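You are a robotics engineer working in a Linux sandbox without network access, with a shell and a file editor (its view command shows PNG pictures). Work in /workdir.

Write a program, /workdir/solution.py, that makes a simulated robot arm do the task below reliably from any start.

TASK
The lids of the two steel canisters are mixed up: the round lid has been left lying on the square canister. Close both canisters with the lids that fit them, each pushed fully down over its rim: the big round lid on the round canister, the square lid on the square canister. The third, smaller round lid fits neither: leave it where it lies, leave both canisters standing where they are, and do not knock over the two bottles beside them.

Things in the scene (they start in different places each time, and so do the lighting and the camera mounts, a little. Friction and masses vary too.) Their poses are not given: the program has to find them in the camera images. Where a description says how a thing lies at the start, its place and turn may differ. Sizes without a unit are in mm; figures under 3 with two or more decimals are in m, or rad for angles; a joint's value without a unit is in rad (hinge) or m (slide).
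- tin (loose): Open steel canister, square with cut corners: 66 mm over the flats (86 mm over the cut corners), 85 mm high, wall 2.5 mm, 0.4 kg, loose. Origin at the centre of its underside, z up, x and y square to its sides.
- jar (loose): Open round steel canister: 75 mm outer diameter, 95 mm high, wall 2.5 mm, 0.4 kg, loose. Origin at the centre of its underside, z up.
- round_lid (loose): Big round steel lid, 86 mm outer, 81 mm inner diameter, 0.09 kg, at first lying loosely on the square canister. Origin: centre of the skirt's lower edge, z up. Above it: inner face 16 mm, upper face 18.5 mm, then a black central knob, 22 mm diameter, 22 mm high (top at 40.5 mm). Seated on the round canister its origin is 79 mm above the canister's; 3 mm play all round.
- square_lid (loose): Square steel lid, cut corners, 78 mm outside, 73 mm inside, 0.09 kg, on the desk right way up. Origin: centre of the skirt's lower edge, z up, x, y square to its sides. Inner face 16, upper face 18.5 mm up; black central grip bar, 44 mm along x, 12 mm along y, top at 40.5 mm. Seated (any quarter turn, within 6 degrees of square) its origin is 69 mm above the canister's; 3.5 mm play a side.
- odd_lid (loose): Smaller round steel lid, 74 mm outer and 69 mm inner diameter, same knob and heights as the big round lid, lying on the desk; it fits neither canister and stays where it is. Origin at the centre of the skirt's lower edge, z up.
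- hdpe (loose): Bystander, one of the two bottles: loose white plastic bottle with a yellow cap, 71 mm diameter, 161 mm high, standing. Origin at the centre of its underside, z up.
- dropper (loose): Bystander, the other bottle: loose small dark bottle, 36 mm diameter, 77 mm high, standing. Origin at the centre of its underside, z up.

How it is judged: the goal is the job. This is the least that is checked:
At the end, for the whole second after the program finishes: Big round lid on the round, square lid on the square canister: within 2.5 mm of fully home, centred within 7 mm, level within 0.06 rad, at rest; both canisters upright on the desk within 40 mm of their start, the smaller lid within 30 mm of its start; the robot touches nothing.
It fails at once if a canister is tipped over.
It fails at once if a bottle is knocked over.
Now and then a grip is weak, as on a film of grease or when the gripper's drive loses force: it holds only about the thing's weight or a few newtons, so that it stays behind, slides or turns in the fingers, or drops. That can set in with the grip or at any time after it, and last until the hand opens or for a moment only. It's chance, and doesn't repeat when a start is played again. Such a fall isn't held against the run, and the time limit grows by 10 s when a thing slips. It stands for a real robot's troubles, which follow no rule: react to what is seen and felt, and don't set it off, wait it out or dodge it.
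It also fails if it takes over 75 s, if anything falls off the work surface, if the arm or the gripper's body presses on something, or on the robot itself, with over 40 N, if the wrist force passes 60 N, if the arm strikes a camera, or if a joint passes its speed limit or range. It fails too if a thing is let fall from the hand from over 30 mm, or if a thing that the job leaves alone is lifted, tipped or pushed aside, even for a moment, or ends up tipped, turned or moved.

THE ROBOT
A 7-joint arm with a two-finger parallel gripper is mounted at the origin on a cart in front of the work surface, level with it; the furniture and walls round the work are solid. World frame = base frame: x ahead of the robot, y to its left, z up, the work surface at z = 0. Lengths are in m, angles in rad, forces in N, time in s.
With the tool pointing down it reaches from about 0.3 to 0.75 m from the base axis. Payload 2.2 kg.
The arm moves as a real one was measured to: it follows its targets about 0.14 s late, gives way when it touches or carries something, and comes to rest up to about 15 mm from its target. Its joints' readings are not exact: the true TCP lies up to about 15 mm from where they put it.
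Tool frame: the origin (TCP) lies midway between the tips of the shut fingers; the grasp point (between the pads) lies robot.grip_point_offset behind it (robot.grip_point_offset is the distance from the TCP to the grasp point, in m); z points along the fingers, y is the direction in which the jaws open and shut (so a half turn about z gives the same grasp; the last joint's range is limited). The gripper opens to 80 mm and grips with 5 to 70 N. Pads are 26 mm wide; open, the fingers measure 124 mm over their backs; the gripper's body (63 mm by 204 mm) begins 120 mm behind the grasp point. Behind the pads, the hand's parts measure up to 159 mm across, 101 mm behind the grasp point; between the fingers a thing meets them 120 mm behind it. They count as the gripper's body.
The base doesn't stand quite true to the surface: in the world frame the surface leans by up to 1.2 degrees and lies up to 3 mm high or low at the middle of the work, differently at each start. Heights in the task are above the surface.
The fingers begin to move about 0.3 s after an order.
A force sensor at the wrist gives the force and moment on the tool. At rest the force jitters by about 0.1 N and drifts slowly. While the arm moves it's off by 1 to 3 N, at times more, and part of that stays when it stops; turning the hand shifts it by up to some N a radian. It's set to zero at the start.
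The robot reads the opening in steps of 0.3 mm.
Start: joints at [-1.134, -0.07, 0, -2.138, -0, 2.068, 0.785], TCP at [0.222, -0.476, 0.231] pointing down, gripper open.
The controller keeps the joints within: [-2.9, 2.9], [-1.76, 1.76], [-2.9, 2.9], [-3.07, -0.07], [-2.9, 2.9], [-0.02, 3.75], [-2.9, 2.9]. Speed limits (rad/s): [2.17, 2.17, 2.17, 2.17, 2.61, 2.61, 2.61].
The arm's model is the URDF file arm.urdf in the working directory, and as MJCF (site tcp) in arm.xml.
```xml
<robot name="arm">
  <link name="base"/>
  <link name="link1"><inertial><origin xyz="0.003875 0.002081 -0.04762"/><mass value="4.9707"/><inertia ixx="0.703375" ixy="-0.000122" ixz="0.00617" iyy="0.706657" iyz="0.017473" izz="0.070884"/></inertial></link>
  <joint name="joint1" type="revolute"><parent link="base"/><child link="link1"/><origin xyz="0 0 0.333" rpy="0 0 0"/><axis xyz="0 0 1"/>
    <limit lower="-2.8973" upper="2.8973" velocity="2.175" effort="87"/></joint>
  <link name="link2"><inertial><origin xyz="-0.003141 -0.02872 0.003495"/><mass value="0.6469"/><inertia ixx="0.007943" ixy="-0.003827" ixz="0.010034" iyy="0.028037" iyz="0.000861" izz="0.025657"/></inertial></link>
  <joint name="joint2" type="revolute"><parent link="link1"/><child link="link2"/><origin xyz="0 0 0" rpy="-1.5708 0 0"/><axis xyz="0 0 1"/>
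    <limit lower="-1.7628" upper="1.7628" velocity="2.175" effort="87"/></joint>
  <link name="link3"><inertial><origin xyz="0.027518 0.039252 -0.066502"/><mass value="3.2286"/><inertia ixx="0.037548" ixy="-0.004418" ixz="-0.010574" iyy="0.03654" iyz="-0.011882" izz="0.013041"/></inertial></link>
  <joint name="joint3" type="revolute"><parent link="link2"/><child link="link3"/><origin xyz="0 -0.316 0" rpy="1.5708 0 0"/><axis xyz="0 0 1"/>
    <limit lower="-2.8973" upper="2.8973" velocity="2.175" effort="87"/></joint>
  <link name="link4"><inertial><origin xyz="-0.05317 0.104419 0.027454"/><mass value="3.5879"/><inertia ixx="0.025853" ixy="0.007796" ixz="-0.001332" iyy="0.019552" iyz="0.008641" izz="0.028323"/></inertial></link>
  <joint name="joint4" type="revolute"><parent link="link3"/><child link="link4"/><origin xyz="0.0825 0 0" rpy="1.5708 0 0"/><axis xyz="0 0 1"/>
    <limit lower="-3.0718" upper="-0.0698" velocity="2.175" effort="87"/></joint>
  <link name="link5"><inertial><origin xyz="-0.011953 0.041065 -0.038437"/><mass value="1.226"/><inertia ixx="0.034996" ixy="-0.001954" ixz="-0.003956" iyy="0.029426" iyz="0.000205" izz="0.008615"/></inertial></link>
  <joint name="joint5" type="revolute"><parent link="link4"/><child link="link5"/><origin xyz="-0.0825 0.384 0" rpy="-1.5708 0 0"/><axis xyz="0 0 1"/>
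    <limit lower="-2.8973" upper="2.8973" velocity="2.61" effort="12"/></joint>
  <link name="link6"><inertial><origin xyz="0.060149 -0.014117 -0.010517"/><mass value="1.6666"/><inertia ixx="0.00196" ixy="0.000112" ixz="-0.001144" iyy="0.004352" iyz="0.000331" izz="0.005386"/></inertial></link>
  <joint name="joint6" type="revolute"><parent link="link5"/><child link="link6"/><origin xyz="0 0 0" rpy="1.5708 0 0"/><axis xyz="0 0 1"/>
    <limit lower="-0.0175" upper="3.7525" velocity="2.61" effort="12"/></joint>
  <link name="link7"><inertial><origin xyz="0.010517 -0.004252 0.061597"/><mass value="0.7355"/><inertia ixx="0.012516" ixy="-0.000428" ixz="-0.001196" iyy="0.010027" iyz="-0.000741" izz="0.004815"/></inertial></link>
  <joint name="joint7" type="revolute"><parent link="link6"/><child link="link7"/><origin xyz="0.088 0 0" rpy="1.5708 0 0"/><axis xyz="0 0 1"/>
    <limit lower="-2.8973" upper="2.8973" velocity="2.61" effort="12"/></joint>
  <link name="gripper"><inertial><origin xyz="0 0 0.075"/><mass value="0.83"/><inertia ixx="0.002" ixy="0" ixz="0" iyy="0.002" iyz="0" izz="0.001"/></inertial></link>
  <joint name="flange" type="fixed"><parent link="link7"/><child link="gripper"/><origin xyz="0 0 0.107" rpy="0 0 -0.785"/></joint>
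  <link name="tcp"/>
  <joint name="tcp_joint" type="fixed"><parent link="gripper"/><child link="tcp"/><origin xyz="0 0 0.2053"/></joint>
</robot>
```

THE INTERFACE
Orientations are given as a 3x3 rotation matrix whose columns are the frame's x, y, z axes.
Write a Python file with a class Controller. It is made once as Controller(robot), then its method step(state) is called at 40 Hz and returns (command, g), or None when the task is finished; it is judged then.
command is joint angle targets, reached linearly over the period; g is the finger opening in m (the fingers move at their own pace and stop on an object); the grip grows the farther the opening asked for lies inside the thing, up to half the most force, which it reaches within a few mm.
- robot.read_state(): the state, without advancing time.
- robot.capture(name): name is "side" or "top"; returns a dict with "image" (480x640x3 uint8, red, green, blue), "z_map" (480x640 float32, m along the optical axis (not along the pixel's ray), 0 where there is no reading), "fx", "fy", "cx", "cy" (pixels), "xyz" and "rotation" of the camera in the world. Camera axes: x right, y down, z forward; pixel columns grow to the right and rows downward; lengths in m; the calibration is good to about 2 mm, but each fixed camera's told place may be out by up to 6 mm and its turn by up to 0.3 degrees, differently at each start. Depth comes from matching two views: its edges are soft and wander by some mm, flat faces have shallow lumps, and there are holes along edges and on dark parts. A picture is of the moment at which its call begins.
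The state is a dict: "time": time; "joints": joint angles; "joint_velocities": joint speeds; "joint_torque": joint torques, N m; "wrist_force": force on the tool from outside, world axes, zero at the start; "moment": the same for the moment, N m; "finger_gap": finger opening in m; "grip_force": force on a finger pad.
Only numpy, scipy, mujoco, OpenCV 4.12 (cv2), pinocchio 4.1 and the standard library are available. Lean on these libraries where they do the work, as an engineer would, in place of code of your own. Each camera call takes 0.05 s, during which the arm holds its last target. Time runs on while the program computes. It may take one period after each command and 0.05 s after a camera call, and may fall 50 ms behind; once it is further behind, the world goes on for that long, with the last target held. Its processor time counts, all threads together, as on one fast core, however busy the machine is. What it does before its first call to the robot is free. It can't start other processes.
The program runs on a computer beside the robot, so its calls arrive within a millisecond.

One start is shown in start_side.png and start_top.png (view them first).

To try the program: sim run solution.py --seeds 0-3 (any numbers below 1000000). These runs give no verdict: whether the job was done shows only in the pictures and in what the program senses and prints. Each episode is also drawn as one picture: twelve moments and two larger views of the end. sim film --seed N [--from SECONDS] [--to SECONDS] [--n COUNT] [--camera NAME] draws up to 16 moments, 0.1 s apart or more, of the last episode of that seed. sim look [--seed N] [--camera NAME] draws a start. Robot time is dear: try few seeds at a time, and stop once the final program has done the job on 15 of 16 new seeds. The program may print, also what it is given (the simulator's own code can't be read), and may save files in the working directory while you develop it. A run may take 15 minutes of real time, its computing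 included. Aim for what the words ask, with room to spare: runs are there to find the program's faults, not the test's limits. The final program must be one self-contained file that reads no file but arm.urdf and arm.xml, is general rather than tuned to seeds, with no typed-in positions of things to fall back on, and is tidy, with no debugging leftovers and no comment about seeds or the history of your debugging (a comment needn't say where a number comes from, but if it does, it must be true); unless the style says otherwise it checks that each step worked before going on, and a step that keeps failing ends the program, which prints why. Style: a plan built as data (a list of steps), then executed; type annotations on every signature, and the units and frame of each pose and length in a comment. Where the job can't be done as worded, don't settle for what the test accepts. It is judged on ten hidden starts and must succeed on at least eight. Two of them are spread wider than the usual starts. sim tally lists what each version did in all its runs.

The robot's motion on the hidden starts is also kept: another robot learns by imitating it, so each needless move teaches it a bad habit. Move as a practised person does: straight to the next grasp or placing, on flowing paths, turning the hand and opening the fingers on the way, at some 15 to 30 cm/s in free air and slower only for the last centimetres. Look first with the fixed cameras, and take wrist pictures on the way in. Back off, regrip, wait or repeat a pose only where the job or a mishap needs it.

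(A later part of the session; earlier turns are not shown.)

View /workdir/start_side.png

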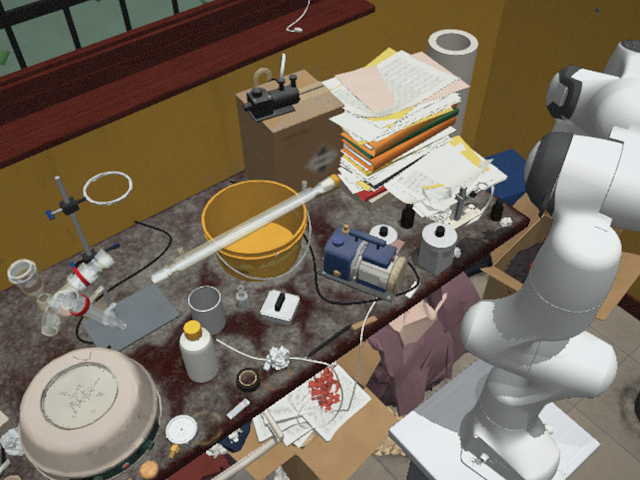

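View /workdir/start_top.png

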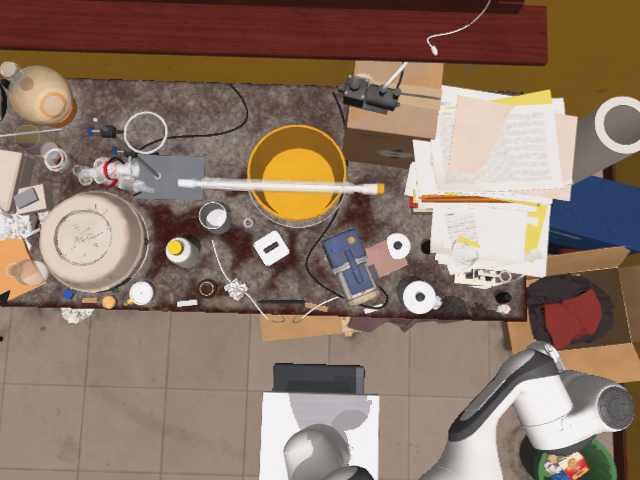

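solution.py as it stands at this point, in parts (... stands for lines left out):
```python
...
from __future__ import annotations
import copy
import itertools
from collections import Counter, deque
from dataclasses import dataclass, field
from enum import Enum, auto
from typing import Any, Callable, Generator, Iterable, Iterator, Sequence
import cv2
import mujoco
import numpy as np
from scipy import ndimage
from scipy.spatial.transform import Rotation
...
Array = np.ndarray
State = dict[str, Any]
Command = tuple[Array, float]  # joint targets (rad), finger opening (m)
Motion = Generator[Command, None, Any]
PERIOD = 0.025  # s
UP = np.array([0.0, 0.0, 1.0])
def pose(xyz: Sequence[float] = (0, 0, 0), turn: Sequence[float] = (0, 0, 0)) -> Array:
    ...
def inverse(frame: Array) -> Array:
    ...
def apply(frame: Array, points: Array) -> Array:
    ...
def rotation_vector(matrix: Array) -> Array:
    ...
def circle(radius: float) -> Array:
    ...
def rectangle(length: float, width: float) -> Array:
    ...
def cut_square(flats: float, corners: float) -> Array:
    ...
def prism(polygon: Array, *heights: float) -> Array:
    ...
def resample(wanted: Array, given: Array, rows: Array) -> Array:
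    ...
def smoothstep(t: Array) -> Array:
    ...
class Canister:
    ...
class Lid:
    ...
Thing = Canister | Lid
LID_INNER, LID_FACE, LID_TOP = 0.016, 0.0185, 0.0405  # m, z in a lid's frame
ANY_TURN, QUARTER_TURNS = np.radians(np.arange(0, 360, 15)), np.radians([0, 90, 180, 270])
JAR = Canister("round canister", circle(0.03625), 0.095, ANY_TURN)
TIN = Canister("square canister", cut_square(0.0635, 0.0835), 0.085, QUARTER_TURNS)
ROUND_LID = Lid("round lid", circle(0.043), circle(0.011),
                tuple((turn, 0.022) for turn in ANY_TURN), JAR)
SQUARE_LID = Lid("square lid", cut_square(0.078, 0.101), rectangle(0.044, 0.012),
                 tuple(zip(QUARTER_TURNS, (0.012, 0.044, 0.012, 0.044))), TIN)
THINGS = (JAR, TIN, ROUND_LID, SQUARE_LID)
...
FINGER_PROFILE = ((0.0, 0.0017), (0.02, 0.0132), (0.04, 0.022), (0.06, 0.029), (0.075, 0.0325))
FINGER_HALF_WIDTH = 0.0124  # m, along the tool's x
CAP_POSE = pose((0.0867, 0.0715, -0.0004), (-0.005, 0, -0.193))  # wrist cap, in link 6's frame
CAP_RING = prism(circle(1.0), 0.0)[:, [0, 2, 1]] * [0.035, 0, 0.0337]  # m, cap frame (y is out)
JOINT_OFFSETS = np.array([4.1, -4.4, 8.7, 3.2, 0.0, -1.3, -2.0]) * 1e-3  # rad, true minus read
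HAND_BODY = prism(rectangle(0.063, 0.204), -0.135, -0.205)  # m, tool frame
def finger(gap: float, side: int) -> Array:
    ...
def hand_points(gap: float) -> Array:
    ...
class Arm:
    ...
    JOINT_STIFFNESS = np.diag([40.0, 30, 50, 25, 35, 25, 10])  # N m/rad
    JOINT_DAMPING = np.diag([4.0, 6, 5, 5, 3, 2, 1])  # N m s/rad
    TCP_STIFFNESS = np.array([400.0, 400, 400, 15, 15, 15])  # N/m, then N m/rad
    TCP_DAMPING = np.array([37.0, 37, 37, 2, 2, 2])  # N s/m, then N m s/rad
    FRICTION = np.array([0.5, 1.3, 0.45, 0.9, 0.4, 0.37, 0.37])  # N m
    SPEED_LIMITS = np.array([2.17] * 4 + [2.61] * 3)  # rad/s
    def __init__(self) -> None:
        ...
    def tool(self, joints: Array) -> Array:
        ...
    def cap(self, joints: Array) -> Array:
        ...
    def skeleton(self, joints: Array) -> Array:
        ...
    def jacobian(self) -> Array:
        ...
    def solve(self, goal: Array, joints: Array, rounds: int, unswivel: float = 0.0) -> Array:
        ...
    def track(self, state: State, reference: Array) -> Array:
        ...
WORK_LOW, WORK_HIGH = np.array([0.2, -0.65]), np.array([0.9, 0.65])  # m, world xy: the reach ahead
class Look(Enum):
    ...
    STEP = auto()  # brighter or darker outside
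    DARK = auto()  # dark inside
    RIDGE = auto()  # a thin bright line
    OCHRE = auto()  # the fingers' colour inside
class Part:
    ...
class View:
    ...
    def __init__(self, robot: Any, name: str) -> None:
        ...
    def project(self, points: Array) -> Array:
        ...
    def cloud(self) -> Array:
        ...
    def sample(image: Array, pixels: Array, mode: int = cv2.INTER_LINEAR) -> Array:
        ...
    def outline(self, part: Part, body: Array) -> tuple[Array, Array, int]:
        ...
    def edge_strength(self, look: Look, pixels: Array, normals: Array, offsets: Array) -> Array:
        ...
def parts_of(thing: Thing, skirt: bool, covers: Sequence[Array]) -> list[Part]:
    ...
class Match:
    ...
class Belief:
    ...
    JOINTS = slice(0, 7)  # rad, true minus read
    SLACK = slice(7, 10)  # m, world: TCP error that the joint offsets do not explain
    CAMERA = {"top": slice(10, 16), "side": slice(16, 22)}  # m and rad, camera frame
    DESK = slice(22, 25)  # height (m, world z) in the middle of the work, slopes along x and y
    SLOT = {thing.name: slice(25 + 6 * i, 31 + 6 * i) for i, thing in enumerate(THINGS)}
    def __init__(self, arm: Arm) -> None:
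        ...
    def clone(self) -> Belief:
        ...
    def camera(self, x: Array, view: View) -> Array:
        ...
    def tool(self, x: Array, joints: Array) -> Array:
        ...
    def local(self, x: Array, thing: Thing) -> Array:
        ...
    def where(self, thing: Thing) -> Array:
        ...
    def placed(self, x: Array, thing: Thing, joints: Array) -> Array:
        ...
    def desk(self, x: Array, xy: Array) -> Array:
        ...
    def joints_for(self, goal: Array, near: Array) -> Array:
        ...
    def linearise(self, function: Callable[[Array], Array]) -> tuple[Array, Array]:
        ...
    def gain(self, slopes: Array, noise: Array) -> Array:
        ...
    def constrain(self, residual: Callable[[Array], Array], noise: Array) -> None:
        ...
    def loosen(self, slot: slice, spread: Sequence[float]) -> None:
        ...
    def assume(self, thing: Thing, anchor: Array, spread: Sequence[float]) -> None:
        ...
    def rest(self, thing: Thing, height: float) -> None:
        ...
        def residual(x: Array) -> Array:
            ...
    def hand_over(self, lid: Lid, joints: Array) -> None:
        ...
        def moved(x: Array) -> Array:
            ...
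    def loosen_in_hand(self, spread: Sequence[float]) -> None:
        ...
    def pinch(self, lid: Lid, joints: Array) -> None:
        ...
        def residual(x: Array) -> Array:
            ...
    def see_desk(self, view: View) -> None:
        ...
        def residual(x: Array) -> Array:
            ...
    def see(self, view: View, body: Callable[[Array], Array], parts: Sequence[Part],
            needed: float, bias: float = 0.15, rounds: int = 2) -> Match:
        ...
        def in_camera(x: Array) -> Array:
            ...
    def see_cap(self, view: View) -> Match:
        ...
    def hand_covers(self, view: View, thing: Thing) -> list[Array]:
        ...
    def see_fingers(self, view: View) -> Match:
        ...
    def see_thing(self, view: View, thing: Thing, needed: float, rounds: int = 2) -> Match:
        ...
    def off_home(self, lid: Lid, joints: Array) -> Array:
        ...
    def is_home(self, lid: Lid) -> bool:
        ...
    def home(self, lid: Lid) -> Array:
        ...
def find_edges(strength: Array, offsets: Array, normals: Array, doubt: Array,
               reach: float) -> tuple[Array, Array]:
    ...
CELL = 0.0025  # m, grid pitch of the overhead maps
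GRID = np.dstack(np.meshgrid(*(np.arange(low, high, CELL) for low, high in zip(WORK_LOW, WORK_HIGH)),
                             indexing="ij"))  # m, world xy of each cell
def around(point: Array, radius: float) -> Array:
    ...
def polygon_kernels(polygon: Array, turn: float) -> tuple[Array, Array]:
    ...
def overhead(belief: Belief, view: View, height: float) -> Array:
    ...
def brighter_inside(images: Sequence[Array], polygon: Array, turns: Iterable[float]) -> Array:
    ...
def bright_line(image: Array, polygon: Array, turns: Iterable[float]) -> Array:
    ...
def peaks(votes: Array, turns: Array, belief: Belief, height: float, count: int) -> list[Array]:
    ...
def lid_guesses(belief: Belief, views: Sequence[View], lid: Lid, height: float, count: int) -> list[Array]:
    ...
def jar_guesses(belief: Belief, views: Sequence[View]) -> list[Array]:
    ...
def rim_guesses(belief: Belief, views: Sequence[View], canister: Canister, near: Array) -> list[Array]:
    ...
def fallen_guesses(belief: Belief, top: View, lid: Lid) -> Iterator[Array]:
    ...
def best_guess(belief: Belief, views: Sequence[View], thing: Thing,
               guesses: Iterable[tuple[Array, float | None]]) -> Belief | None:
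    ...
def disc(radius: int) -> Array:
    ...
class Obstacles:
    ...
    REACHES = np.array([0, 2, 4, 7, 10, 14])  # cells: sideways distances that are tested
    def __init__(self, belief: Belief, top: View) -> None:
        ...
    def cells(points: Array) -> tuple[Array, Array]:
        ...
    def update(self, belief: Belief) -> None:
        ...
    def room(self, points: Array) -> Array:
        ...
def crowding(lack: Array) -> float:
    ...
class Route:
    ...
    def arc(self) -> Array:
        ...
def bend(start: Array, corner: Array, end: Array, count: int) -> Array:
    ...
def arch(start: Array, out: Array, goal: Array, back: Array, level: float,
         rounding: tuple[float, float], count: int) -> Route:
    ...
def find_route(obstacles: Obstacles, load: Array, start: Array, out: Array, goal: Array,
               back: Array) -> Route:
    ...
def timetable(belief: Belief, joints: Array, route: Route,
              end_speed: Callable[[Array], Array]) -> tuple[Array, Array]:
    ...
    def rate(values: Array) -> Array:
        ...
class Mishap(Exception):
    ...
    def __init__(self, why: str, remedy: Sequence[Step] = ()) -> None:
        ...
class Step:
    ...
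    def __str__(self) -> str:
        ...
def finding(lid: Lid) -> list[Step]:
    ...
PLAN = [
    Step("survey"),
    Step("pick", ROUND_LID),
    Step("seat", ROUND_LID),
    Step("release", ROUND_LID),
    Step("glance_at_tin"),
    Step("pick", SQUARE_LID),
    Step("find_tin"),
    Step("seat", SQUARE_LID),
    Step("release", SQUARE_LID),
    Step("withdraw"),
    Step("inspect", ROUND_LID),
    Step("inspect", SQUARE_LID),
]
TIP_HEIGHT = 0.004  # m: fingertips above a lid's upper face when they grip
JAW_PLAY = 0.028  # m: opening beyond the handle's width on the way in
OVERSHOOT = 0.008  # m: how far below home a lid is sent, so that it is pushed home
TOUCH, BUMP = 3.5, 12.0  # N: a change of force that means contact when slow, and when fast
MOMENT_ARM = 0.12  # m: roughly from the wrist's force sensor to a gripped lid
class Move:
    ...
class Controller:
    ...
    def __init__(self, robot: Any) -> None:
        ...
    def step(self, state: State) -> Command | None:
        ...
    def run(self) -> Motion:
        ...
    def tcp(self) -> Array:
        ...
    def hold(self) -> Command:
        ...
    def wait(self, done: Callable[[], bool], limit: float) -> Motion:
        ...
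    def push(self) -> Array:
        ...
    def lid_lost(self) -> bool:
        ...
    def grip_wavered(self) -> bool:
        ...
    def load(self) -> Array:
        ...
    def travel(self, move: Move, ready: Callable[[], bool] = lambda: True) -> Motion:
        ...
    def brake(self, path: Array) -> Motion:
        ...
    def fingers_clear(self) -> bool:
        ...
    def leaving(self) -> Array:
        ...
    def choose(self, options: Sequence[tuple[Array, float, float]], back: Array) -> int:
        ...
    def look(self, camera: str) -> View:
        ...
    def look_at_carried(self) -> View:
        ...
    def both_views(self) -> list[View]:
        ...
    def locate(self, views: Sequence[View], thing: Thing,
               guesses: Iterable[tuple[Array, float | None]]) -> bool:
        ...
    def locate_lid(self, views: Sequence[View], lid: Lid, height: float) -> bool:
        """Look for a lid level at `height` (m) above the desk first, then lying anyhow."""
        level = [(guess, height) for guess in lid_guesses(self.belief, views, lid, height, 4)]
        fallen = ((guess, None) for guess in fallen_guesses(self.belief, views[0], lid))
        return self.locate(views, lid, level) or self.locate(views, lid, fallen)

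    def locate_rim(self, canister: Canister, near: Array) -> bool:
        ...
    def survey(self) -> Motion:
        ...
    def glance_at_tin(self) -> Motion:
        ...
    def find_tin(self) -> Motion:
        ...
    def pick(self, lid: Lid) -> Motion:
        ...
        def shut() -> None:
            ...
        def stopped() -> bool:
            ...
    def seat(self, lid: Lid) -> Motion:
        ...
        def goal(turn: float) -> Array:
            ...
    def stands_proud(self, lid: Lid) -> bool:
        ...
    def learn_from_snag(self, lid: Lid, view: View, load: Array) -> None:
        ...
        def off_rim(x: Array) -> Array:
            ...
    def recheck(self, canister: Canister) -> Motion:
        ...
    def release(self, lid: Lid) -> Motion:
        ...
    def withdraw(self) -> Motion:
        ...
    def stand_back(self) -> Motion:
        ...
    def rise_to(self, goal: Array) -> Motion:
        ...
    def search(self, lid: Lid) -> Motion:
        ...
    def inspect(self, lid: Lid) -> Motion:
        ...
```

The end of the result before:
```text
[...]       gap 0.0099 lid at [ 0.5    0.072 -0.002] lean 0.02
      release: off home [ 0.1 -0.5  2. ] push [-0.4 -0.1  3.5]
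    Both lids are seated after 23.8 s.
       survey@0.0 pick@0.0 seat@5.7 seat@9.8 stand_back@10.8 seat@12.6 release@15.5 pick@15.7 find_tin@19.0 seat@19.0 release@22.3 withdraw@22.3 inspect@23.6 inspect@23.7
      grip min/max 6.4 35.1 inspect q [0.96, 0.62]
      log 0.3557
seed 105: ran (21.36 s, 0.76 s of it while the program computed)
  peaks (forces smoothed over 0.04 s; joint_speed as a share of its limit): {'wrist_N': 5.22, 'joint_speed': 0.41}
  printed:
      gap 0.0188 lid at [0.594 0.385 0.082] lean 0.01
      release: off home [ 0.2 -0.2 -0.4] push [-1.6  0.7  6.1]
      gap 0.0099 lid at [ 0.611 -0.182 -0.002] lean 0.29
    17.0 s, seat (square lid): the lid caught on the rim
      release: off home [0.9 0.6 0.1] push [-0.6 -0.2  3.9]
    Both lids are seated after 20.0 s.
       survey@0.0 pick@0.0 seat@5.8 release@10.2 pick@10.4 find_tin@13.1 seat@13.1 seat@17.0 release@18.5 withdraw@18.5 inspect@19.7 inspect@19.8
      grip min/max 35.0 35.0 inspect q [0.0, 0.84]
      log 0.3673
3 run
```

```bash
cd /workdir; sed -i 's/^OVERSHOOT = 0.008 .*/OVERSHOOT = 0.012  # m: how far below home a lid is sent, so that even a sliding grip pushes it home/; s/lid_guesses(self.belief, views, lid, height, 4)/lid_guesses(self.belief, views, lid, height, 6)/' solution.py; awk 'length>110{print FILENAME":"FNR": "length}' solution.py | wc -l; wc -l solution.py; sed -n '/^# -* finding things/,/^class Controller/p' solution.py
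```

```bash
cd /workdir; sed -n '/^class Controller/,$p' solution.py
```

```text
12
1338 solution.py
# ---------------------------------------------------------------- finding things

CELL = 0.0025  # m, grid pitch of the overhead maps
GRID = np.dstack(np.meshgrid(*(np.arange(low, high, CELL) for low, high in zip(WORK_LOW, WORK_HIGH)),
                             indexing="ij"))  # m, world xy of each cell


def around(point: Array, radius: float) -> Array:
    """Mask of the cells within `radius` (m) of a point (m, world)."""
    return np.hypot(GRID[..., 0] - point[0], GRID[..., 1] - point[1]) < radius


def polygon_kernels(polygon: Array, turn: float) -> tuple[Array, Array]:
    """Correlation kernels holding the x and y of a turned polygon's outward normals."""
    corners = polygon @ pose(turn=(0, 0, turn))[:2, :2].T / CELL
    half = int(np.linalg.norm(corners, axis=1).max()) + 2
    kernels = np.zeros((2 * half + 1, 2 * half + 1, 2), np.float32)
    sides = np.roll(corners, -1, axis=0) - corners
    cells = np.rint(corners + sides * np.linspace(0.02, 0.98, 25)[:, None, None]).astype(int) + half
    np.add.at(kernels, (cells[..., 0], cells[..., 1]), sides[:, ::-1] * [1, -1])
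    kernels /= 25 * np.linalg.norm(sides, axis=1).sum()
    return kernels[..., 0], kernels[..., 1]


def overhead(belief: Belief, view: View, height: float) -> Array:
    """The picture laid onto the grid, on a plane `height` (m) above the desk."""
    points = np.dstack([GRID, belief.desk(belief.x, GRID) + height])
    return view.sample(view.grey, view.project(apply(inverse(belief.camera(belief.x, view)), points)))


def brighter_inside(images: Sequence[Array], polygon: Array, turns: Iterable[float]) -> Array:
    """For each turn (rad) and cell, from -1 to 1: how far the polygon (m) is a bright patch."""
    slopes = [np.array(np.gradient(image)) for image in images]
    slope = np.mean([each / (np.hypot(*each) + 12) for each in slopes], axis=0)
    return np.array([-sum(cv2.filter2D(axis, -1, kernel)
                          for axis, kernel in zip(slope, polygon_kernels(polygon, turn)))
                     for turn in turns])


def bright_line(image: Array, polygon: Array, turns: Iterable[float]) -> Array:
    """For each turn (rad) and cell, from -1 to 1: how far the polygon (m) is a thin bright line,
    give or take a cell."""
    bends = [ndimage.gaussian_filter(image, 0.9, order) for order in ((2, 0), (1, 1), (0, 2))]
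    scale = np.sqrt(bends[0] ** 2 + 2 * bends[1] ** 2 + bends[2] ** 2) + 3
    votes = []
    for turn in turns:
        nx, ny = polygon_kernels(polygon, turn)
        kernels = np.array([nx * nx, 2 * nx * ny, ny * ny]) / (np.hypot(nx, ny) + 1e-9)
        score = -sum(cv2.filter2D(bend / scale, -1, kernel) for bend, kernel in zip(bends, kernels))
        votes.append((score + cv2.dilate(score, np.ones((3, 3), np.uint8))) / 2)
    return np.array(votes)


def peaks(votes: Array, turns: Array, belief: Belief, height: float, count: int) -> list[Array]:
    """Level poses, `height` (m) above the desk, at the highest peaks of the votes."""
    best = votes.max(axis=0)
    cells = np.argwhere(best == cv2.dilate(best, np.ones((15, 15), np.uint8)))
    cells = cells[np.argsort(-best[tuple(cells.T)])[:count]]
    return [pose((*GRID[i, j], belief.desk(belief.x, GRID[i, j]) + height),
                 (0, 0, turns[votes[:, i, j].argmax()])) for i, j in cells]


def lid_guesses(belief: Belief, views: Sequence[View], lid: Lid, height: float, count: int) -> list[Array]:
    """Likely poses of a lid lying `height` (m) above the desk: a bright face, a dark handle."""
    turns = np.radians(np.arange(0, 180, 15) if lid is SQUARE_LID else [0])
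    face = brighter_inside([overhead(belief, view, height + LID_FACE) for view in views], lid.face, turns)
    handle = brighter_inside([overhead(belief, view, height + (LID_FACE + LID_TOP) / 2)
                              for view in views[:1]], lid.handle, turns)
    return peaks(face - 0.7 * handle, turns, belief, height, count)


def jar_guesses(belief: Belief, views: Sequence[View]) -> list[Array]:
    """Likely poses of the round canister: a bright ring at rim height in both pictures."""
    turns = np.zeros(1)
    votes = sum(bright_line(overhead(belief, view, JAR.height), JAR.rim, turns) for view in views)
    votes[:, around(belief.where(ROUND_LID)[:2, 3], 0.05)] = 0
    return peaks(votes, turns, belief, 0.0, 3)


def rim_guesses(belief: Belief, views: Sequence[View], canister: Canister, near: Array) -> list[Array]:
    """The likeliest pose of an open canister close to the world xy `near` (m), from its rim."""
    turns = np.radians(np.arange(0, 90, 7.5) if canister is TIN else [0])
    i, j = np.rint((near - WORK_LOW) / CELL).astype(int)
    rows, columns = np.s_[max(i - 36, 0):i + 37, max(j - 36, 0):j + 37]
    votes = np.zeros((len(turns), *GRID.shape[:2]), np.float32)
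    for view in views:
        image = overhead(belief, view, canister.height)
        votes[:, rows, columns] += bright_line(image[rows, columns], canister.rim, turns)
    votes[:, ~around(near, 0.035)] = 0
    return peaks(votes, turns, belief, 0.0, 1)


def fallen_guesses(belief: Belief, top: View, lid: Lid) -> Iterator[Array]:
    """Poses to try for a lid that lies at any height and may lean."""
    camera = belief.camera(belief.x, top)
    cloud, faces = top.cloud(), []
    for height in (0.0, 0.1):
        for guess in lid_guesses(belief, [top], lid, height, 2):
            face = guess @ pose((0, 0, LID_FACE))
            ray = apply(inverse(camera), face[:3, 3])  # m, camera frame
            u, v = top.project(ray).astype(int)
            depths = cloud[max(v - 9, 0):v + 10, max(u - 9, 0):u + 10, 2]
            if depths.any():
                face[:3, 3] = apply(camera, ray * (np.median(depths[depths > 0]) + 0.003) / ray[2])
                if all(np.linalg.norm(face[:3, 3] - other[:3, 3]) > 0.015 for other in faces):
                    faces.append(face)
    leans = [(0.0, 0.0, 0.0)] + [(lean * np.cos(way), lean * np.sin(way), 0.0) for lean in (0.3, 0.6)
                                 for way in np.radians(np.arange(0, 360, 45))]
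    for lean, face in itertools.product(leans, faces):
        yield face @ pose(turn=lean) @ pose((0, 0, -LID_FACE))


def best_guess(belief: Belief, views: Sequence[View], thing: Thing,
               guesses: Iterable[tuple[Array, float | None]]) -> Belief | None:
    """The belief after the guess that matches best, or None if none matches. A guess is a pose,
    and the height (m) above the desk at which the thing rests level, or None if it may not."""
    best, best_score = None, 0.0
    for guess, height in guesses:
        trial = belief.clone()
        trial.assume(thing, guess, [0.004, 0.004, 0.008, 0.12, 0.12, 0.15 * (thing in (TIN, SQUARE_LID))])
        if height is not None:
            trial.rest(thing, height)
        matches = [trial.see_thing(view, thing, 0.45, rounds=3) for view in views]
        score = sum(match.visible * match.quality for match in matches)
        in_sight = sum(match.visible for match in matches)
        if in_sight > 0.7 and score > max(best_score, 0.58 * in_sight):
            best, best_score = trial, score
            if score > 0.85 * in_sight and in_sight > 0.9:
                break
    return best


# ---------------------------------------------------------------- obstacles and paths

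def disc(radius: int) -> Array:
    """Round structuring element, `radius` cells from centre to edge."""
    return cv2.getStructuringElement(cv2.MORPH_ELLIPSE, (2 * radius + 1, 2 * radius + 1))


class Obstacles:
    """Height map of what stands on the desk, for judging how much room the hand has."""

    REACHES = np.array([0, 2, 4, 7, 10, 14])  # cells: sideways distances that are tested

    def __init__(self, belief: Belief, top: View) -> None:
        camera = belief.camera(belief.x, top)
        usable = (top.depth > 0).astype(np.uint8)
        for point in apply(inverse(camera), belief.arm.skeleton(top.joints)):
            cv2.circle(usable, top.project(point).astype(int), int(0.14 * top.focal[0] / point[2]), 0, -1)
        smooth = cv2.medianBlur(top.depth, 3)
        cloud = top.cloud() * (smooth / np.maximum(top.depth, 1e-6))[..., None]
        points = apply(camera, cloud[(usable > 0) & (abs(smooth - top.depth) < 0.03)])
        points = points[np.all((points[:, :2] > WORK_LOW) & (points[:, :2] < WORK_HIGH), axis=1)]
        seen = np.full(GRID.shape[:2], -np.inf, np.float32)
        np.maximum.at(seen, self.cells(points), points[:, 2])
        seen = cv2.morphologyEx(np.maximum(seen, -2), cv2.MORPH_CLOSE, disc(1))
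        self.clutter = np.where(seen > -1.5, seen, cv2.dilate(seen, disc(5)))  # m, world z; gaps filled
        for lid in (ROUND_LID, SQUARE_LID):
            origin = belief.where(lid)[:3, 3]
            own = around(origin, 0.062) & (self.clutter < origin[2] + LID_TOP + 0.01)
            self.clutter[own] = origin[2]
        self.layers = np.zeros(0)

    @staticmethod
    def cells(points: Array) -> tuple[Array, Array]:
        """Grid indices under points (m, world)."""
        index = np.clip(((points[..., :2] - WORK_LOW) / CELL + 0.5).astype(int), 0, np.array(GRID.shape[:2]) - 1)
        return index[..., 0], index[..., 1]

    def update(self, belief: Belief) -> None:
        """Add the things where they are now believed to stand."""
        heights = self.clutter.copy()
        for thing in belief.anchors.keys() - {belief.carried}:
            origin = belief.where(thing)[:3, 3]
            levels = [(0.04, thing.height)] if isinstance(thing, Canister) else [(0.045, LID_FACE), (0.018, LID_TOP)]
            for radius, height in levels:
                np.maximum(heights, origin[2] + height, out=heights, where=around(origin, radius))
        self.layers = np.dstack([cv2.dilate(heights, disc(reach)) for reach in self.REACHES])

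    def room(self, points: Array) -> Array:
        """Distance (m) from each point (m, world) to an obstacle; down to -1 cm inside one."""
        above = points[..., 2:] - self.layers[self.cells(points)]
        outside = np.hypot(np.maximum(above, 0), self.REACHES * CELL).min(axis=-1)
        return np.where(above[..., 0] < 0, np.maximum(above[..., 0], -0.01), outside)


def crowding(lack: Array) -> float:
    """Penalty (m) for the room (m) that the hand's points (columns) lack in some poses (rows)."""
    worst = np.maximum(lack, 0).max(axis=0)
    return worst.max() + 0.1 * worst.sum()


@dataclass
class Route:
    """A TCP path: out along one axis, over the obstacles, in along another."""
    points: Array  # m, world
    turns: Array  # 3x3 orientation at each point

    def arc(self) -> Array:
        """Distance (m) along the path at each point."""
        return np.r_[0, np.cumsum(np.linalg.norm(np.diff(self.points, axis=0), axis=1))]


def bend(start: Array, corner: Array, end: Array, count: int) -> Array:
    """Points (m) of the quadratic Bezier curve that rounds a corner."""
    t = np.linspace(0, 1, count)[:, None]
    return (1 - t) ** 2 * start + 2 * t * (1 - t) * corner + t ** 2 * end


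def arch(start: Array, out: Array, goal: Array, back: Array, level: float,
         rounding: tuple[float, float], count: int) -> Route:
    """Route between two TCP poses. It leaves along `out` and arrives against `back` (m, world:
    the straight stretches), cruises at z = `level` (m), and spends the shares `rounding` of
    the cruise on its two bends."""
    ends = []
    for point, lead in ((start[:3, 3], out), (goal[:3, 3], back)):
        axis = lead / lead[2] if lead[2] > 0 else UP
        corner = point + axis * (level - point[2])
        ends.append((point, point + lead, corner))
    (first, risen, up), (last, poised, down) = ends
    top_in, top_out = up + (down - up) * rounding[0], down + (up - down) * rounding[1]
    middle = np.vstack([bend(risen, up, top_in, count), np.linspace(top_in, top_out, count)[1:-1],
                        bend(top_out, down, poised, count)])
    arc = np.r_[0, np.cumsum(np.linalg.norm(np.diff(middle, axis=0), axis=1))]
    share = np.r_[np.zeros(count), smoothstep(arc / max(arc[-1], 1e-9)), np.ones(count)]
    turn = rotation_vector(goal[:3, :3] @ start[:3, :3].T)
    points = np.vstack([np.linspace(first, risen, count + 1)[:-1], middle,
                        np.linspace(poised, last, count + 1)[1:]])
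    return Route(points, Rotation.from_rotvec(share[:, None] * turn).as_matrix() @ start[:3, :3])


def find_route(obstacles: Obstacles, load: Array, start: Array, out: Array, goal: Array,
               back: Array) -> Route:
    """The shortest arch that leaves room around the points `load` (m, tool frame)."""
    wanted, count = 0.025, 9  # m; points on each stretch of a trial route
    lowest = max(start[2, 3] + out[2] * 1.5, goal[2, 3] + back[2] * 1.3)
    best = (np.inf, lowest, (0.5, 0.5))
    for level in lowest + np.arange(0, 0.22, 0.025):
        if best[0] < np.linalg.norm(goal[:3, 3] - start[:3, 3]) + level - lowest:
            break
        for rounding in ((0.5, 0.5), (0.25, 0.7), (0.7, 0.25), (0.25, 0.25), (0.12, 0.4), (0.4, 0.12)):
            route = arch(start, out, goal, back, level, rounding, count)
            free = slice(count, -count)
            room = obstacles.room(load @ route.turns[free].transpose(0, 2, 1) + route.points[free, None])
            travel = np.linalg.norm(route.points[free, None, :2] - route.points[[count, -count - 1], :2], axis=-1)
            allowed = np.minimum(wanted, (room[[0, -1]] - 0.003 + 0.3 * travel[..., None]).min(axis=1))
            cost = route.arc()[-1] + 20 * crowding(allowed - room)
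            best = min(best, (cost, level, rounding))
    return arch(start, out, goal, back, best[1], best[2], 60)


def timetable(belief: Belief, joints: Array, route: Route,
              end_speed: Callable[[Array], Array]) -> tuple[Array, Array]:
    """Joint readings (rad) for each period along a route that starts at `joints`, and the
    distance (m) left at each. `end_speed` limits the speed (m/s) by the distance left."""
    cruise, acceleration, sideways = 0.28, 0.7, 1.0  # m/s, m/s^2, m/s^2
    arm, offsets = belief.arm, belief.x[Belief.JOINTS]
    angles = Rotation.from_matrix(route.turns @ route.turns[0].T).as_rotvec()
    track = np.c_[route.points - belief.x[Belief.SLACK], angles]
    arc = np.r_[0, np.cumsum(np.linalg.norm(np.diff(track, axis=0) * [1, 1, 1, 0.02, 0.02, 0.02], axis=1) + 1e-9)]
    stations = np.linspace(0, arc[-1], max(30, int(arc[-1] / 0.003)))
    step, samples = stations[1], resample(stations, arc, track)
    first, path = pose(turn=rotation_vector(route.turns[0])), [joints + offsets]
    for row in samples[1:]:
        path.append(arm.solve(pose(row[:3], row[3:]) @ first, path[-1], 1, unswivel=12 * step))
    path = np.array(path) - offsets

    def rate(values: Array) -> Array:
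        return ndimage.gaussian_filter1d(np.gradient(values, step, axis=0), 1.5, axis=0, mode="nearest")

    bending = np.linalg.norm(np.gradient(rate(samples[:, :3]), step, axis=0), axis=1)
    speeds = np.minimum.reduce([np.minimum(end_speed(arc[-1] - stations), cruise),
                                np.sqrt(sideways / (bending + 1e-9)),
                                (0.55 * arm.SPEED_LIMITS / (abs(rate(path)) + 1e-9)).min(axis=1)])
    speeds[[0, -1]] = 0
    speeds = np.sqrt((speeds ** 2 + 2 * acceleration * abs(stations[:, None] - stations)).min(axis=1))
    times = np.r_[0, np.cumsum(2 * step / (speeds[1:] + speeds[:-1]))]
    clock = np.arange(-2 * PERIOD, times[-1] + 4 * PERIOD, PERIOD)
    timed = ndimage.uniform_filter1d(resample(clock, times, np.c_[path, stations]), 5, axis=0, mode="nearest")
    return timed[:, :7], arc[-1] - timed[:, 7]


# ---------------------------------------------------------------- the plan

class Mishap(Exception):
    """A step did not work. `remedy` holds the steps to take before trying it again."""

    def __init__(self, why: str, remedy: Sequence[Step] = ()) -> None:
        super().__init__(why)
        self.remedy = remedy


@dataclass(frozen=True)
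class Step:
    action: str  # a method of Controller
    thing: Thing | None = None
    tries: int = 5  # failures of this step that end the program

    def __str__(self) -> str:
        return f"{self.action} ({self.thing.name})" if self.thing else self.action


def finding(lid: Lid) -> list[Step]:
    """The steps that find a lid again after a mishap."""
    return [Step("stand_back"), Step("search", lid, tries=3)]


PLAN = [
    Step("survey"),
    Step("pick", ROUND_LID),
    Step("seat", ROUND_LID),
    Step("release", ROUND_LID),
    Step("glance_at_tin"),
    Step("pick", SQUARE_LID),
    Step("find_tin"),
    Step("seat", SQUARE_LID),
    Step("release", SQUARE_LID),
    Step("withdraw"),
    Step("inspect", ROUND_LID),
    Step("inspect", SQUARE_LID),
]

TIP_HEIGHT = 0.004  # m: fingertips above a lid's upper face when they grip
JAW_PLAY = 0.028  # m: opening beyond the handle's width on the way in
OVERSHOOT = 0.012  # m: how far below home a lid is sent, so that even a sliding grip pushes it home
TOUCH, BUMP = 3.5, 12.0  # N: a change of force that means contact when slow, and when fast
MOMENT_ARM = 0.12  # m: roughly from the wrist's force sensor to a gripped lid


@dataclass
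class Move:
    """One flowing move to a goal that may be corrected on the way."""
    goal: Callable[[], Array]  # TCP pose as now believed
    out: Array  # m, world: the straight stretch away from the start
    back: Array  # m, world: the straight stretch before the goal, pointing away from it
    end_speed: Callable[[Array], Array]  # m/s allowed by the distance (m) left
    feel_within: float = 0.0  # m left: from here on a light touch ends the move
    cues: list[tuple[float, Callable[[], None]]] = field(default_factory=list)  # (m left, what to do)


class Controller:
```

```text
class Controller:
    """Carries out PLAN, one period at a time."""

    def __init__(self, robot: Any) -> None:
        self.robot, self.arm = robot, Arm()
        self.belief = Belief(self.arm)
        self.obstacles: Obstacles | None = None
        self.state: State = {}
        self.reference = np.zeros(7)  # rad: the joint readings wanted now
        self.opening = 0.08  # m: the finger opening asked for
        self.width = 0.0  # m: width of the handle being gripped
        self.snags = 0  # times the lid has caught on the rim since it was gripped
        self.tin_near = np.zeros(2)  # m, world xy: where the round lid lay at first
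        self.loads: deque[Array] = deque(maxlen=24)  # latest wrist force (N) and moment (N m), world
        self.grips: list[tuple[float, float]] = []  # finger gap (m) and grip force (N), each period
        self.script = self.run()

    def step(self, state: State) -> Command | None:
        self.state = state
        self.loads.append(np.r_[state["wrist_force"], state["moment"]])
        if self.belief.carried:
            self.grips.append((state["finger_gap"], state["grip_force"]))
        return next(self.script, None)

    def run(self) -> Motion:
        """Do the steps in turn; after a mishap do its remedy and try the step again."""
        self.reference = self.state["joints"]
        steps, failures = deque(PLAN), Counter()
        while steps:
            step = steps.popleft()
            try:
                action = getattr(self, step.action)
                yield from action(step.thing) if step.thing else action()
            except Mishap as mishap:
                failures[step] += 1
                print(f"{self.state['time']:.1f} s, {step}: {mishap}")
                if failures[step] == step.tries:
                    print(f"Giving up: {step} failed {step.tries} times.")
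                    return
                steps.extendleft(reversed([*mishap.remedy, step]))
        print(f"Both lids are seated after {self.state['time']:.1f} s.")

    # ------------------------------------------------------------ moving

    def tcp(self) -> Array:
        """True pose of the TCP at the joints wanted now."""
        return self.belief.tool(self.belief.x, self.reference)

    def hold(self) -> Command:
        """Command that keeps the arm where it is."""
        return self.arm.track(self.state, np.tile(self.reference, (4, 1))), self.opening

    def wait(self, done: Callable[[], bool], limit: float) -> Motion:
        """Keep still until `done`, for at most `limit` (s). Returns whether it came about."""
        deadline = self.state["time"] + limit
        while not done() and self.state["time"] < deadline:
            yield self.hold()
        return done()

    def push(self) -> Array:
        """Force (N, world) that has come onto the tool in the last few periods."""
        forces = np.array(self.loads)[:, :3]
        return forces[-2:].mean(axis=0) - np.median(forces[:-6], axis=0) if len(forces) > 8 else np.zeros(3)

    def lid_lost(self) -> bool:
        """Whether the fingers have closed past the handle of the lid they carried."""
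        return self.belief.carried is not None and self.state["finger_gap"] < self.width / 3

    def grip_wavered(self) -> bool:
        """Whether the opening or the grip force has changed since the lid was last seen."""
        return len(self.grips) > 3 and bool(np.any(np.ptp(self.grips[2:], axis=0) > [0.0008, 8.0]))

    def load(self) -> Array:
        """Points (m, tool frame) on the hand and on what it carries."""
        lid = self.belief.carried
        if lid is None:
            return hand_points(self.opening)
        skirt = np.vstack([lid.face[::len(lid.face) // 8], [0, 0]])
        return np.vstack([hand_points(self.width), apply(self.belief.where(lid), prism(skirt, 0.0))])

    def travel(self, move: Move, ready: Callable[[], bool] = lambda: True) -> Motion:
        """Plan a move and make it once `ready`. Returns whether it ended on a touch."""
        route = find_route(self.obstacles, self.load(), self.tcp(), move.out, move.goal(), move.back)
        path, left = timetable(self.belief, self.reference, route, move.end_speed)
        path = np.pad(path, ((0, 3), (0, 0)), mode="edge")
        short = np.linalg.norm(self.belief.tool(self.belief.x, path[-1])[:3, 3] - move.goal()[:3, 3])
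        if short > 0.005 or np.any(path < self.arm.low + 0.06) or np.any(path > self.arm.high - 0.06):
            raise Mishap("the way there is out of the arm's reach", [Step("stand_back")])
        yield self.hold()
        if not (yield from self.wait(ready, 1.5)):
            raise Mishap("the fingers did not open")

        cues = deque(move.cues)
        wanted, shift, rate = np.zeros(7), np.zeros(7), np.zeros(7)  # rad, rad, rad/s: correction
        index, clock, quiet = 0, self.state["time"], 0
        while index < len(left):
            self.reference = path[index] + shift
            if self.lid_lost():
                yield from self.brake(path[index:] + shift)
                return False
            feeling = left[index] < move.feel_within
            if np.linalg.norm(self.push()) > BUMP or (feeling and self.push()[2] > TOUCH):
                self.reference = self.state["joints"]
                if feeling:
                    return True
                raise Mishap("the hand met something on its way", [Step("stand_back")])
            if cues and left[index] <= cues[0][0] and quiet <= 0:
                cues.popleft()[1]()
                wanted, quiet = self.belief.joints_for(move.goal(), path[-1]) - path[-1], 3
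                self.state = self.robot.read_state()
                if np.abs(wanted - shift).max() > 0.06:
                    yield from self.brake(path[index + 2:] + shift)
                    raise Mishap("the goal has moved too far to correct on the way")
            else:
                ahead = shift + rate * PERIOD * np.arange(4)[:, None]
                yield self.arm.track(self.state, path[index:index + 4] + ahead), self.opening
            for _ in range(min(round((self.state["time"] - clock) / PERIOD), 4)):
                rate += PERIOD * (100 * (wanted - shift) - 18 * rate)
                shift, index, quiet = shift + PERIOD * rate, index + 1, quiet - 1
            clock = self.state["time"]
        return False

    def brake(self, path: Array) -> Motion:
        """Come smoothly to rest along the coming joint path (rad, one row a period)."""
        progress = np.r_[0, np.cumsum(np.clip(np.linspace(1, -0.25, 20), 0, 1))]
        slowed = resample(progress, np.arange(len(path)), path)
        for index in range(len(slowed) - 3):
            self.reference = slowed[index]
            yield self.arm.track(self.state, slowed[index:index + 4]), self.opening

    def fingers_clear(self) -> bool:
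        """Whether the fingers are open far enough to leave a handle."""
        return self.state["finger_gap"] > min(self.width + 0.008, self.opening - 0.002)

    def leaving(self) -> Array:
        """Straight stretch (m, world) that takes the hand, and any lid, clear of where it is."""
        tip = self.tcp()[:3, 3]
        near = [lid for lid in (ROUND_LID, SQUARE_LID) if lid is self.belief.carried
                or lid in self.belief.anchors and np.linalg.norm(self.belief.where(lid)[:3, 3] - tip) < 0.05]
        return UP * (0.022 if near else 0.0)

    def choose(self, options: Sequence[tuple[Array, float, float]], back: Array) -> int:
        """Index of the best of (TCP pose, finger opening in m, extra cost): little turning, and
        room for the hand at the pose and on the straight stretch `back` (m, world) before it."""
        now, costs = self.tcp(), []
        hands = {gap: hand_points(gap) for gap in {gap for _, gap, _ in options}}
        for goal, gap, extra in options:
            points = hands[gap][hands[gap][:, 2] < -0.03]
            turn = rotation_vector(goal[:3, :3] @ now[:3, :3].T)
            swing = np.arctan2(goal[1, 3], goal[0, 3]) - np.arctan2(now[1, 3], now[0, 3])
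            last_joint = self.reference[6] + swing - turn[2]
            room = self.obstacles.room(apply(goal, points) + np.linspace(0, 1, 3)[:, None, None] * back)
            costs.append(extra + 0.15 * abs(turn[2]) + 0.15 * abs(swing - turn[2]) + 60 * crowding(0.018 - room)
                         + 0.5 * max(abs(last_joint) - 1.3, 0) + 100 * (abs(last_joint) > 2.6 or abs(turn[2]) > 2.9))
        return int(np.argmin(costs))

    # ------------------------------------------------------------ looking

    def look(self, camera: str) -> View:
        """Take a picture and learn from it where the hand is."""
        view = View(self.robot, camera)
        self.belief.see_cap(view)
        if camera == "side":
            self.belief.see_fingers(view)
        return view

    def look_at_carried(self) -> View:
        """Learn from the side camera how the carried lid hangs, also if it has slid or turned.
        The lid is often in the hand's shadow, where little of its outline shows."""
        lid, view = self.belief.carried, self.look("side")
        firm, slid, turned = (self.belief.clone() for _ in range(3))
        firm.loosen_in_hand([0.0003, 0, 0.0003, 0, 0.005, 0])
        slid.loosen(Belief.SLOT[lid.name], [0.0005, 0.0005, 0.008, 0.01, 0.01, 0])
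        turned.loosen_in_hand([0.002, 0, 0.005, 0, 0.15, 0])
        before = self.belief.placed(self.belief.x, lid, view.joints)[:3, 3]
        choice, quality = firm, firm.see_thing(view, lid, 0.25).quality
        moved = np.linalg.norm(firm.placed(firm.x, lid, view.joints)[:3, 3] - before)
        if self.grip_wavered() or moved > 0.002:
            choice, quality = slid, slid.see_thing(view, lid, 0.25, rounds=3).quality
        for other in (slid, turned):
            if quality < 0.6 and other is not choice:
                rival = other.see_thing(view, lid, 0.25, rounds=3).quality
                if rival > max(quality + 0.1, 0.25):
                    choice, quality = other, rival
        self.belief = choice
        self.grips.clear()
        return view

    def both_views(self) -> list[View]:
        """A picture from the top camera, then one from the side camera."""
        return [View(self.robot, name) for name in ("top", "side")]

    def locate(self, views: Sequence[View], thing: Thing,
               guesses: Iterable[tuple[Array, float | None]]) -> bool:
        """Adopt the best of the guesses at a thing's pose, if any matches; see `best_guess`."""
        found = best_guess(self.belief, views, thing, guesses)
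        self.belief = found or self.belief
        return found is not None

    def locate_lid(self, views: Sequence[View], lid: Lid, height: float) -> bool:
        """Look for a lid level at `height` (m) above the desk first, then lying anyhow."""
        level = [(guess, height) for guess in lid_guesses(self.belief, views, lid, height, 6)]
        fallen = ((guess, None) for guess in fallen_guesses(self.belief, views[0], lid))
        return self.locate(views, lid, level) or self.locate(views, lid, fallen)

    def locate_rim(self, canister: Canister, near: Array) -> bool:
        """Look for an open canister close to the world xy `near` (m)."""
        views = self.both_views()
        return self.locate(views, canister, [(guess, 0.0) for guess in rim_guesses(self.belief, views, canister, near)])

    # ------------------------------------------------------------ the steps

    def survey(self) -> Motion:
        """Find the desk, the wrist, both lids, the round canister and the obstacles."""
        yield self.hold()
        views, self.belief = self.both_views(), Belief(self.arm)
        for view in views:
            self.belief.see_desk(view)
        self.belief.see_cap(views[0])
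        for lid, height in ((ROUND_LID, TIN.height), (SQUARE_LID, 0.0)):
            if not self.locate_lid(views, lid, height):
                raise Mishap(f"the {lid.name} is not to be seen")
        if not self.locate(views, JAR, [(guess, 0.0) for guess in jar_guesses(self.belief, views)]):
            raise Mishap(f"the {JAR.name} is not to be seen")
        self.tin_near = self.belief.where(ROUND_LID)[:2, 3]
        self.obstacles = Obstacles(self.belief, views[0])

    def glance_at_tin(self) -> Motion:
        """Look for the rim of the uncovered square canister, unless it has been found."""
        if TIN not in self.belief.anchors:
            self.locate_rim(TIN, self.tin_near)
            yield self.hold()

    def find_tin(self) -> Motion:
        """Make sure that the square canister has been found; the arm may have hidden it before."""
        yield from self.glance_at_tin()
        if TIN not in self.belief.anchors:
            raise Mishap("its rim is not to be seen", [Step("stand_back")])

    def pick(self, lid: Lid) -> Motion:
        """Go to a lid and grip its handle. If it needs room, the hand leans about its jaws' axis
        or takes the bar by its ends."""
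        if self.belief.is_home(lid):
            return
        self.obstacles.update(self.belief)
        self.belief.loosen(Belief.SLACK, [0.0005] * 3)
        grips = [(pose((0, 0, LID_FACE + TIP_HEIGHT + FINGER_HALF_WIDTH * abs(np.sin(lean))), (0, 0, turn))
                  @ pose(turn=(np.pi, 0, 0)) @ pose(turn=(0, lean, 0)), width, 2.5 * abs(lean) + 15 * width)
                 for turn, width in lid.grips for lean in (0.0, 0.15, -0.15, 0.3, -0.3)]  # lid frame
        frame = self.belief.where(lid)
        back = 0.04 * frame[:3, 2]
        grip, width, _ = grips[self.choose([(frame @ grip, width + JAW_PLAY, cost)
                                            for grip, width, cost in grips], back)]
        self.opening = width + JAW_PLAY

        def shut() -> None:
            self.opening = 0.0

        move = Move(lambda: self.belief.where(lid) @ grip, self.leaving(), back,
                    lambda left: 0.03 + 2.0 * left, feel_within=0.025,
                    cues=[(0.1, lambda: self.look("top")), (0.065, lambda: self.look("side")),
                          (0.03, lambda: self.look("side")), (0.012, shut)])
        touched = yield from self.travel(move, self.fingers_clear)
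        self.width, self.snags = width, 0
        if touched and (inverse(move.goal()) @ self.tcp())[2, 3] < -0.01:
            self.opening = width + JAW_PLAY
            raise Mishap("the fingers landed on something", finding(lid))
        shut()
        gaps: deque[float] = deque(maxlen=3)

        def stopped() -> bool:
            gaps.append(self.state["finger_gap"])
            return len(gaps) == 3 and gaps[-1] < width + 0.008 and np.ptp(gaps) < 0.0004

        yield from self.wait(stopped, 1.5)
        if not width / 3 < self.state["finger_gap"] < width + 0.003:
            self.opening = width + JAW_PLAY
            raise Mishap("the fingers did not close on the handle", finding(lid))
        self.belief.pinch(lid, self.state["joints"])
        self.grips.clear()

    def seat(self, lid: Lid) -> Motion:
        """Carry the gripped lid to its canister and push it down over the rim."""
        if self.belief.is_home(lid):
            return
        self.obstacles.update(self.belief)
        self.belief.loosen(Belief.SLACK, [0.0005] * 3)
        off, axis = self.belief.off_home(lid, self.reference), self.belief.home(lid)[:3, 2]
        rim = LID_INNER + OVERSHOOT  # m left when the skirt passes the rim
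        if np.linalg.norm(off[:2, 3]) < 0.02:  # already over the canister: just clear its rim
            sag = 0.045 * np.linalg.norm(off[:2, 2])  # m by which a leaning skirt hangs lower
            out, back = axis * max(LID_INNER + sag + 0.005 - off[2, 3], 0), axis * (rim + 0.005)
            cues = [(rim + 0.008, self.look_at_carried)]
        else:
            out, back = self.leaving(), axis * (rim + 0.025)
            cues = [(rim + 0.075, lambda: self.look("top")), (rim + 0.048, self.look_at_carried),
                    (rim + 0.02, self.look_at_carried)]

        def goal(turn: float) -> Array:
            return self.belief.home(lid) @ pose((0, 0, -OVERSHOOT), (0, 0, turn)) @ inverse(self.belief.where(lid))

        turns = lid.canister.turns + np.arctan2(off[1, 0], off[0, 0]) * (lid is ROUND_LID)
        turn = turns[self.choose([(goal(turn), self.width, 0.0) for turn in turns], back)]
        move = Move(lambda: goal(turn), out, back, lambda left: 0.028 + 2.0 * np.maximum(left - rim - 0.005, 0),
                    rim + 0.02, cues)
        touched = yield from self.travel(move)
        if self.lid_lost():
            yield from self.release(lid)
            raise Mishap("the lid has slipped from the fingers", [*finding(lid), Step("pick", lid)])
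        if not touched:
            yield from self.release(lid)
            raise Mishap("the lid was not felt to land", [*finding(lid), Step("pick", lid)])
        if self.stands_proud(lid):
            unloaded = np.median(list(self.loads)[:-6], axis=0)
            yield from self.wait(lambda: False, 0.1)
            view = self.look_at_carried()
            if self.stands_proud(lid):
                self.snags += 1
                if self.snags % 2 == 0:
                    raise Mishap("the lid caught on the rim again", [Step("stand_back"), Step("recheck", lid.canister)])
                self.learn_from_snag(lid, view, np.mean(list(self.loads)[-3:], axis=0) - unloaded)
                raise Mishap("the lid caught on the rim")

    def stands_proud(self, lid: Lid) -> bool:
        """Whether the carried lid has landed nearer the height of the rim than that of home."""
        return self.belief.off_home(lid, self.state["joints"])[2, 3] > 0.4 * LID_INNER

    def learn_from_snag(self, lid: Lid, view: View, load: Array) -> None:
        """On the rim a lid's height is known, so the side view gives its place. If that shows no
        cause, `load` (N and N m, world) does: the skirt bears on the side it must move towards."""
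        belief = self.belief

        def off_rim(x: Array) -> Array:
            """m, world axes: from the centre of the rim to the lid's origin."""
            rim = belief.local(x, lid.canister) @ pose(lid.canister.height * UP)
            return belief.placed(x, lid, view.joints)[:3, 3] - rim[:3, 3]

        belief.loosen(Belief.SLACK, [0.002, 0.002, 0.001])
        belief.loosen_in_hand([0.002, 0, 0.001, 0, 0.03, 0])
        belief.loosen(Belief.SLOT[lid.canister.name], [0.004, 0.004, 0, 0, 0, 0])
        belief.constrain(lambda x: off_rim(x)[2:], 0.0015 ** 2 * np.eye(1))
        belief.see_fingers(view)
        belief.see_thing(view, lid, 0.25, rounds=3)
        if np.linalg.norm(off_rim(belief.x)[:2]) < 0.003:
            side = np.cross(UP, load[3:] - np.cross(MOMENT_ARM * self.tcp()[:3, 2], load[:3]))[:2]
            side /= np.linalg.norm(side)
            belief.constrain(lambda x: off_rim(x)[:2] + 0.005 * side, 0.0015 ** 2 * np.eye(2))

    def recheck(self, canister: Canister) -> Motion:
        """Measure an open canister afresh, in case it has been nudged."""
        if not self.locate_rim(canister, self.belief.where(canister)[:2, 3]):
            raise Mishap("its rim is not to be seen", [Step("stand_back")])
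        yield self.hold()

    def release(self, lid: Lid) -> Motion:
        """Open the fingers; the next move waits until they are clear of the handle."""
        if self.belief.carried is lid:
            self.opening = self.width + JAW_PLAY
            self.belief.hand_over(lid, self.state["joints"])
            yield self.hold()

    def withdraw(self) -> Motion:
        """Lift the open hand straight off a lid."""
        if self.leaving().any():
            yield from self.rise_to(pose(0.07 * UP) @ self.tcp())

    def stand_back(self) -> Motion:
        """Take the hand up and towards the base, out of the cameras' way; from there, aside."""
        now, radius = self.tcp(), 0.32  # m from the base's axis
        bearing, heading = np.arctan2(now[1, 3], now[0, 3]), np.arctan2(now[1, 0], now[0, 0])
        swing = -np.copysign(0.7, bearing) if np.linalg.norm(now[:2, 3]) < radius + 0.02 else 0.0
        spot = (radius * np.cos(bearing + swing), radius * np.sin(bearing + swing), max(now[2, 3], 0.26))
        yield from self.rise_to(pose(spot, (0, 0, heading + swing)) @ pose(turn=(np.pi, 0, 0)))

    def rise_to(self, goal: Array) -> Motion:
        """Move in free air to a TCP pose no lower than the present one."""
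        self.obstacles.update(self.belief)
        move = Move(lambda: goal, self.leaving(), np.zeros(3), lambda left: left + np.inf)
        yield from self.travel(move, lambda: self.belief.carried is not None or self.fingers_clear())

    def search(self, lid: Lid) -> Motion:
        """Find a lid that is not where it was meant to be, and any open canister it has nudged."""
        views = self.both_views()
        if not self.locate_lid(views, lid, 0.0):
            raise Mishap("it is not to be seen right way up", [Step("stand_back")])
        if lid.canister in self.belief.anchors:
            self.locate(views, lid.canister, [(self.belief.where(lid.canister), 0.0)])
        yield self.hold()

    def inspect(self, lid: Lid) -> Motion:
        """Check that a lid is seen fully home on its canister."""
        home = self.belief.home(lid)
        off = inverse(home) @ self.belief.where(lid)
        seen = self.belief.clone()
        seen.assume(lid, home @ pose(turn=(0, 0, np.arctan2(off[1, 0], off[0, 0]))),
                    [0.002, 0.002, 0.003, 0.04, 0.04, 0.05 * (lid is SQUARE_LID)])
        matches = [seen.see_thing(view, lid, 0.45) for view in self.both_views()]
        if not any(match.visible > 0.4 and match.quality > 0.45 for match in matches) or not seen.is_home(lid):
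            raise Mishap("it is not seen fully home", [*finding(lid), Step("pick", lid), Step("seat", lid),
                                                       Step("release", lid), Step("withdraw")])
        yield self.hold()
```

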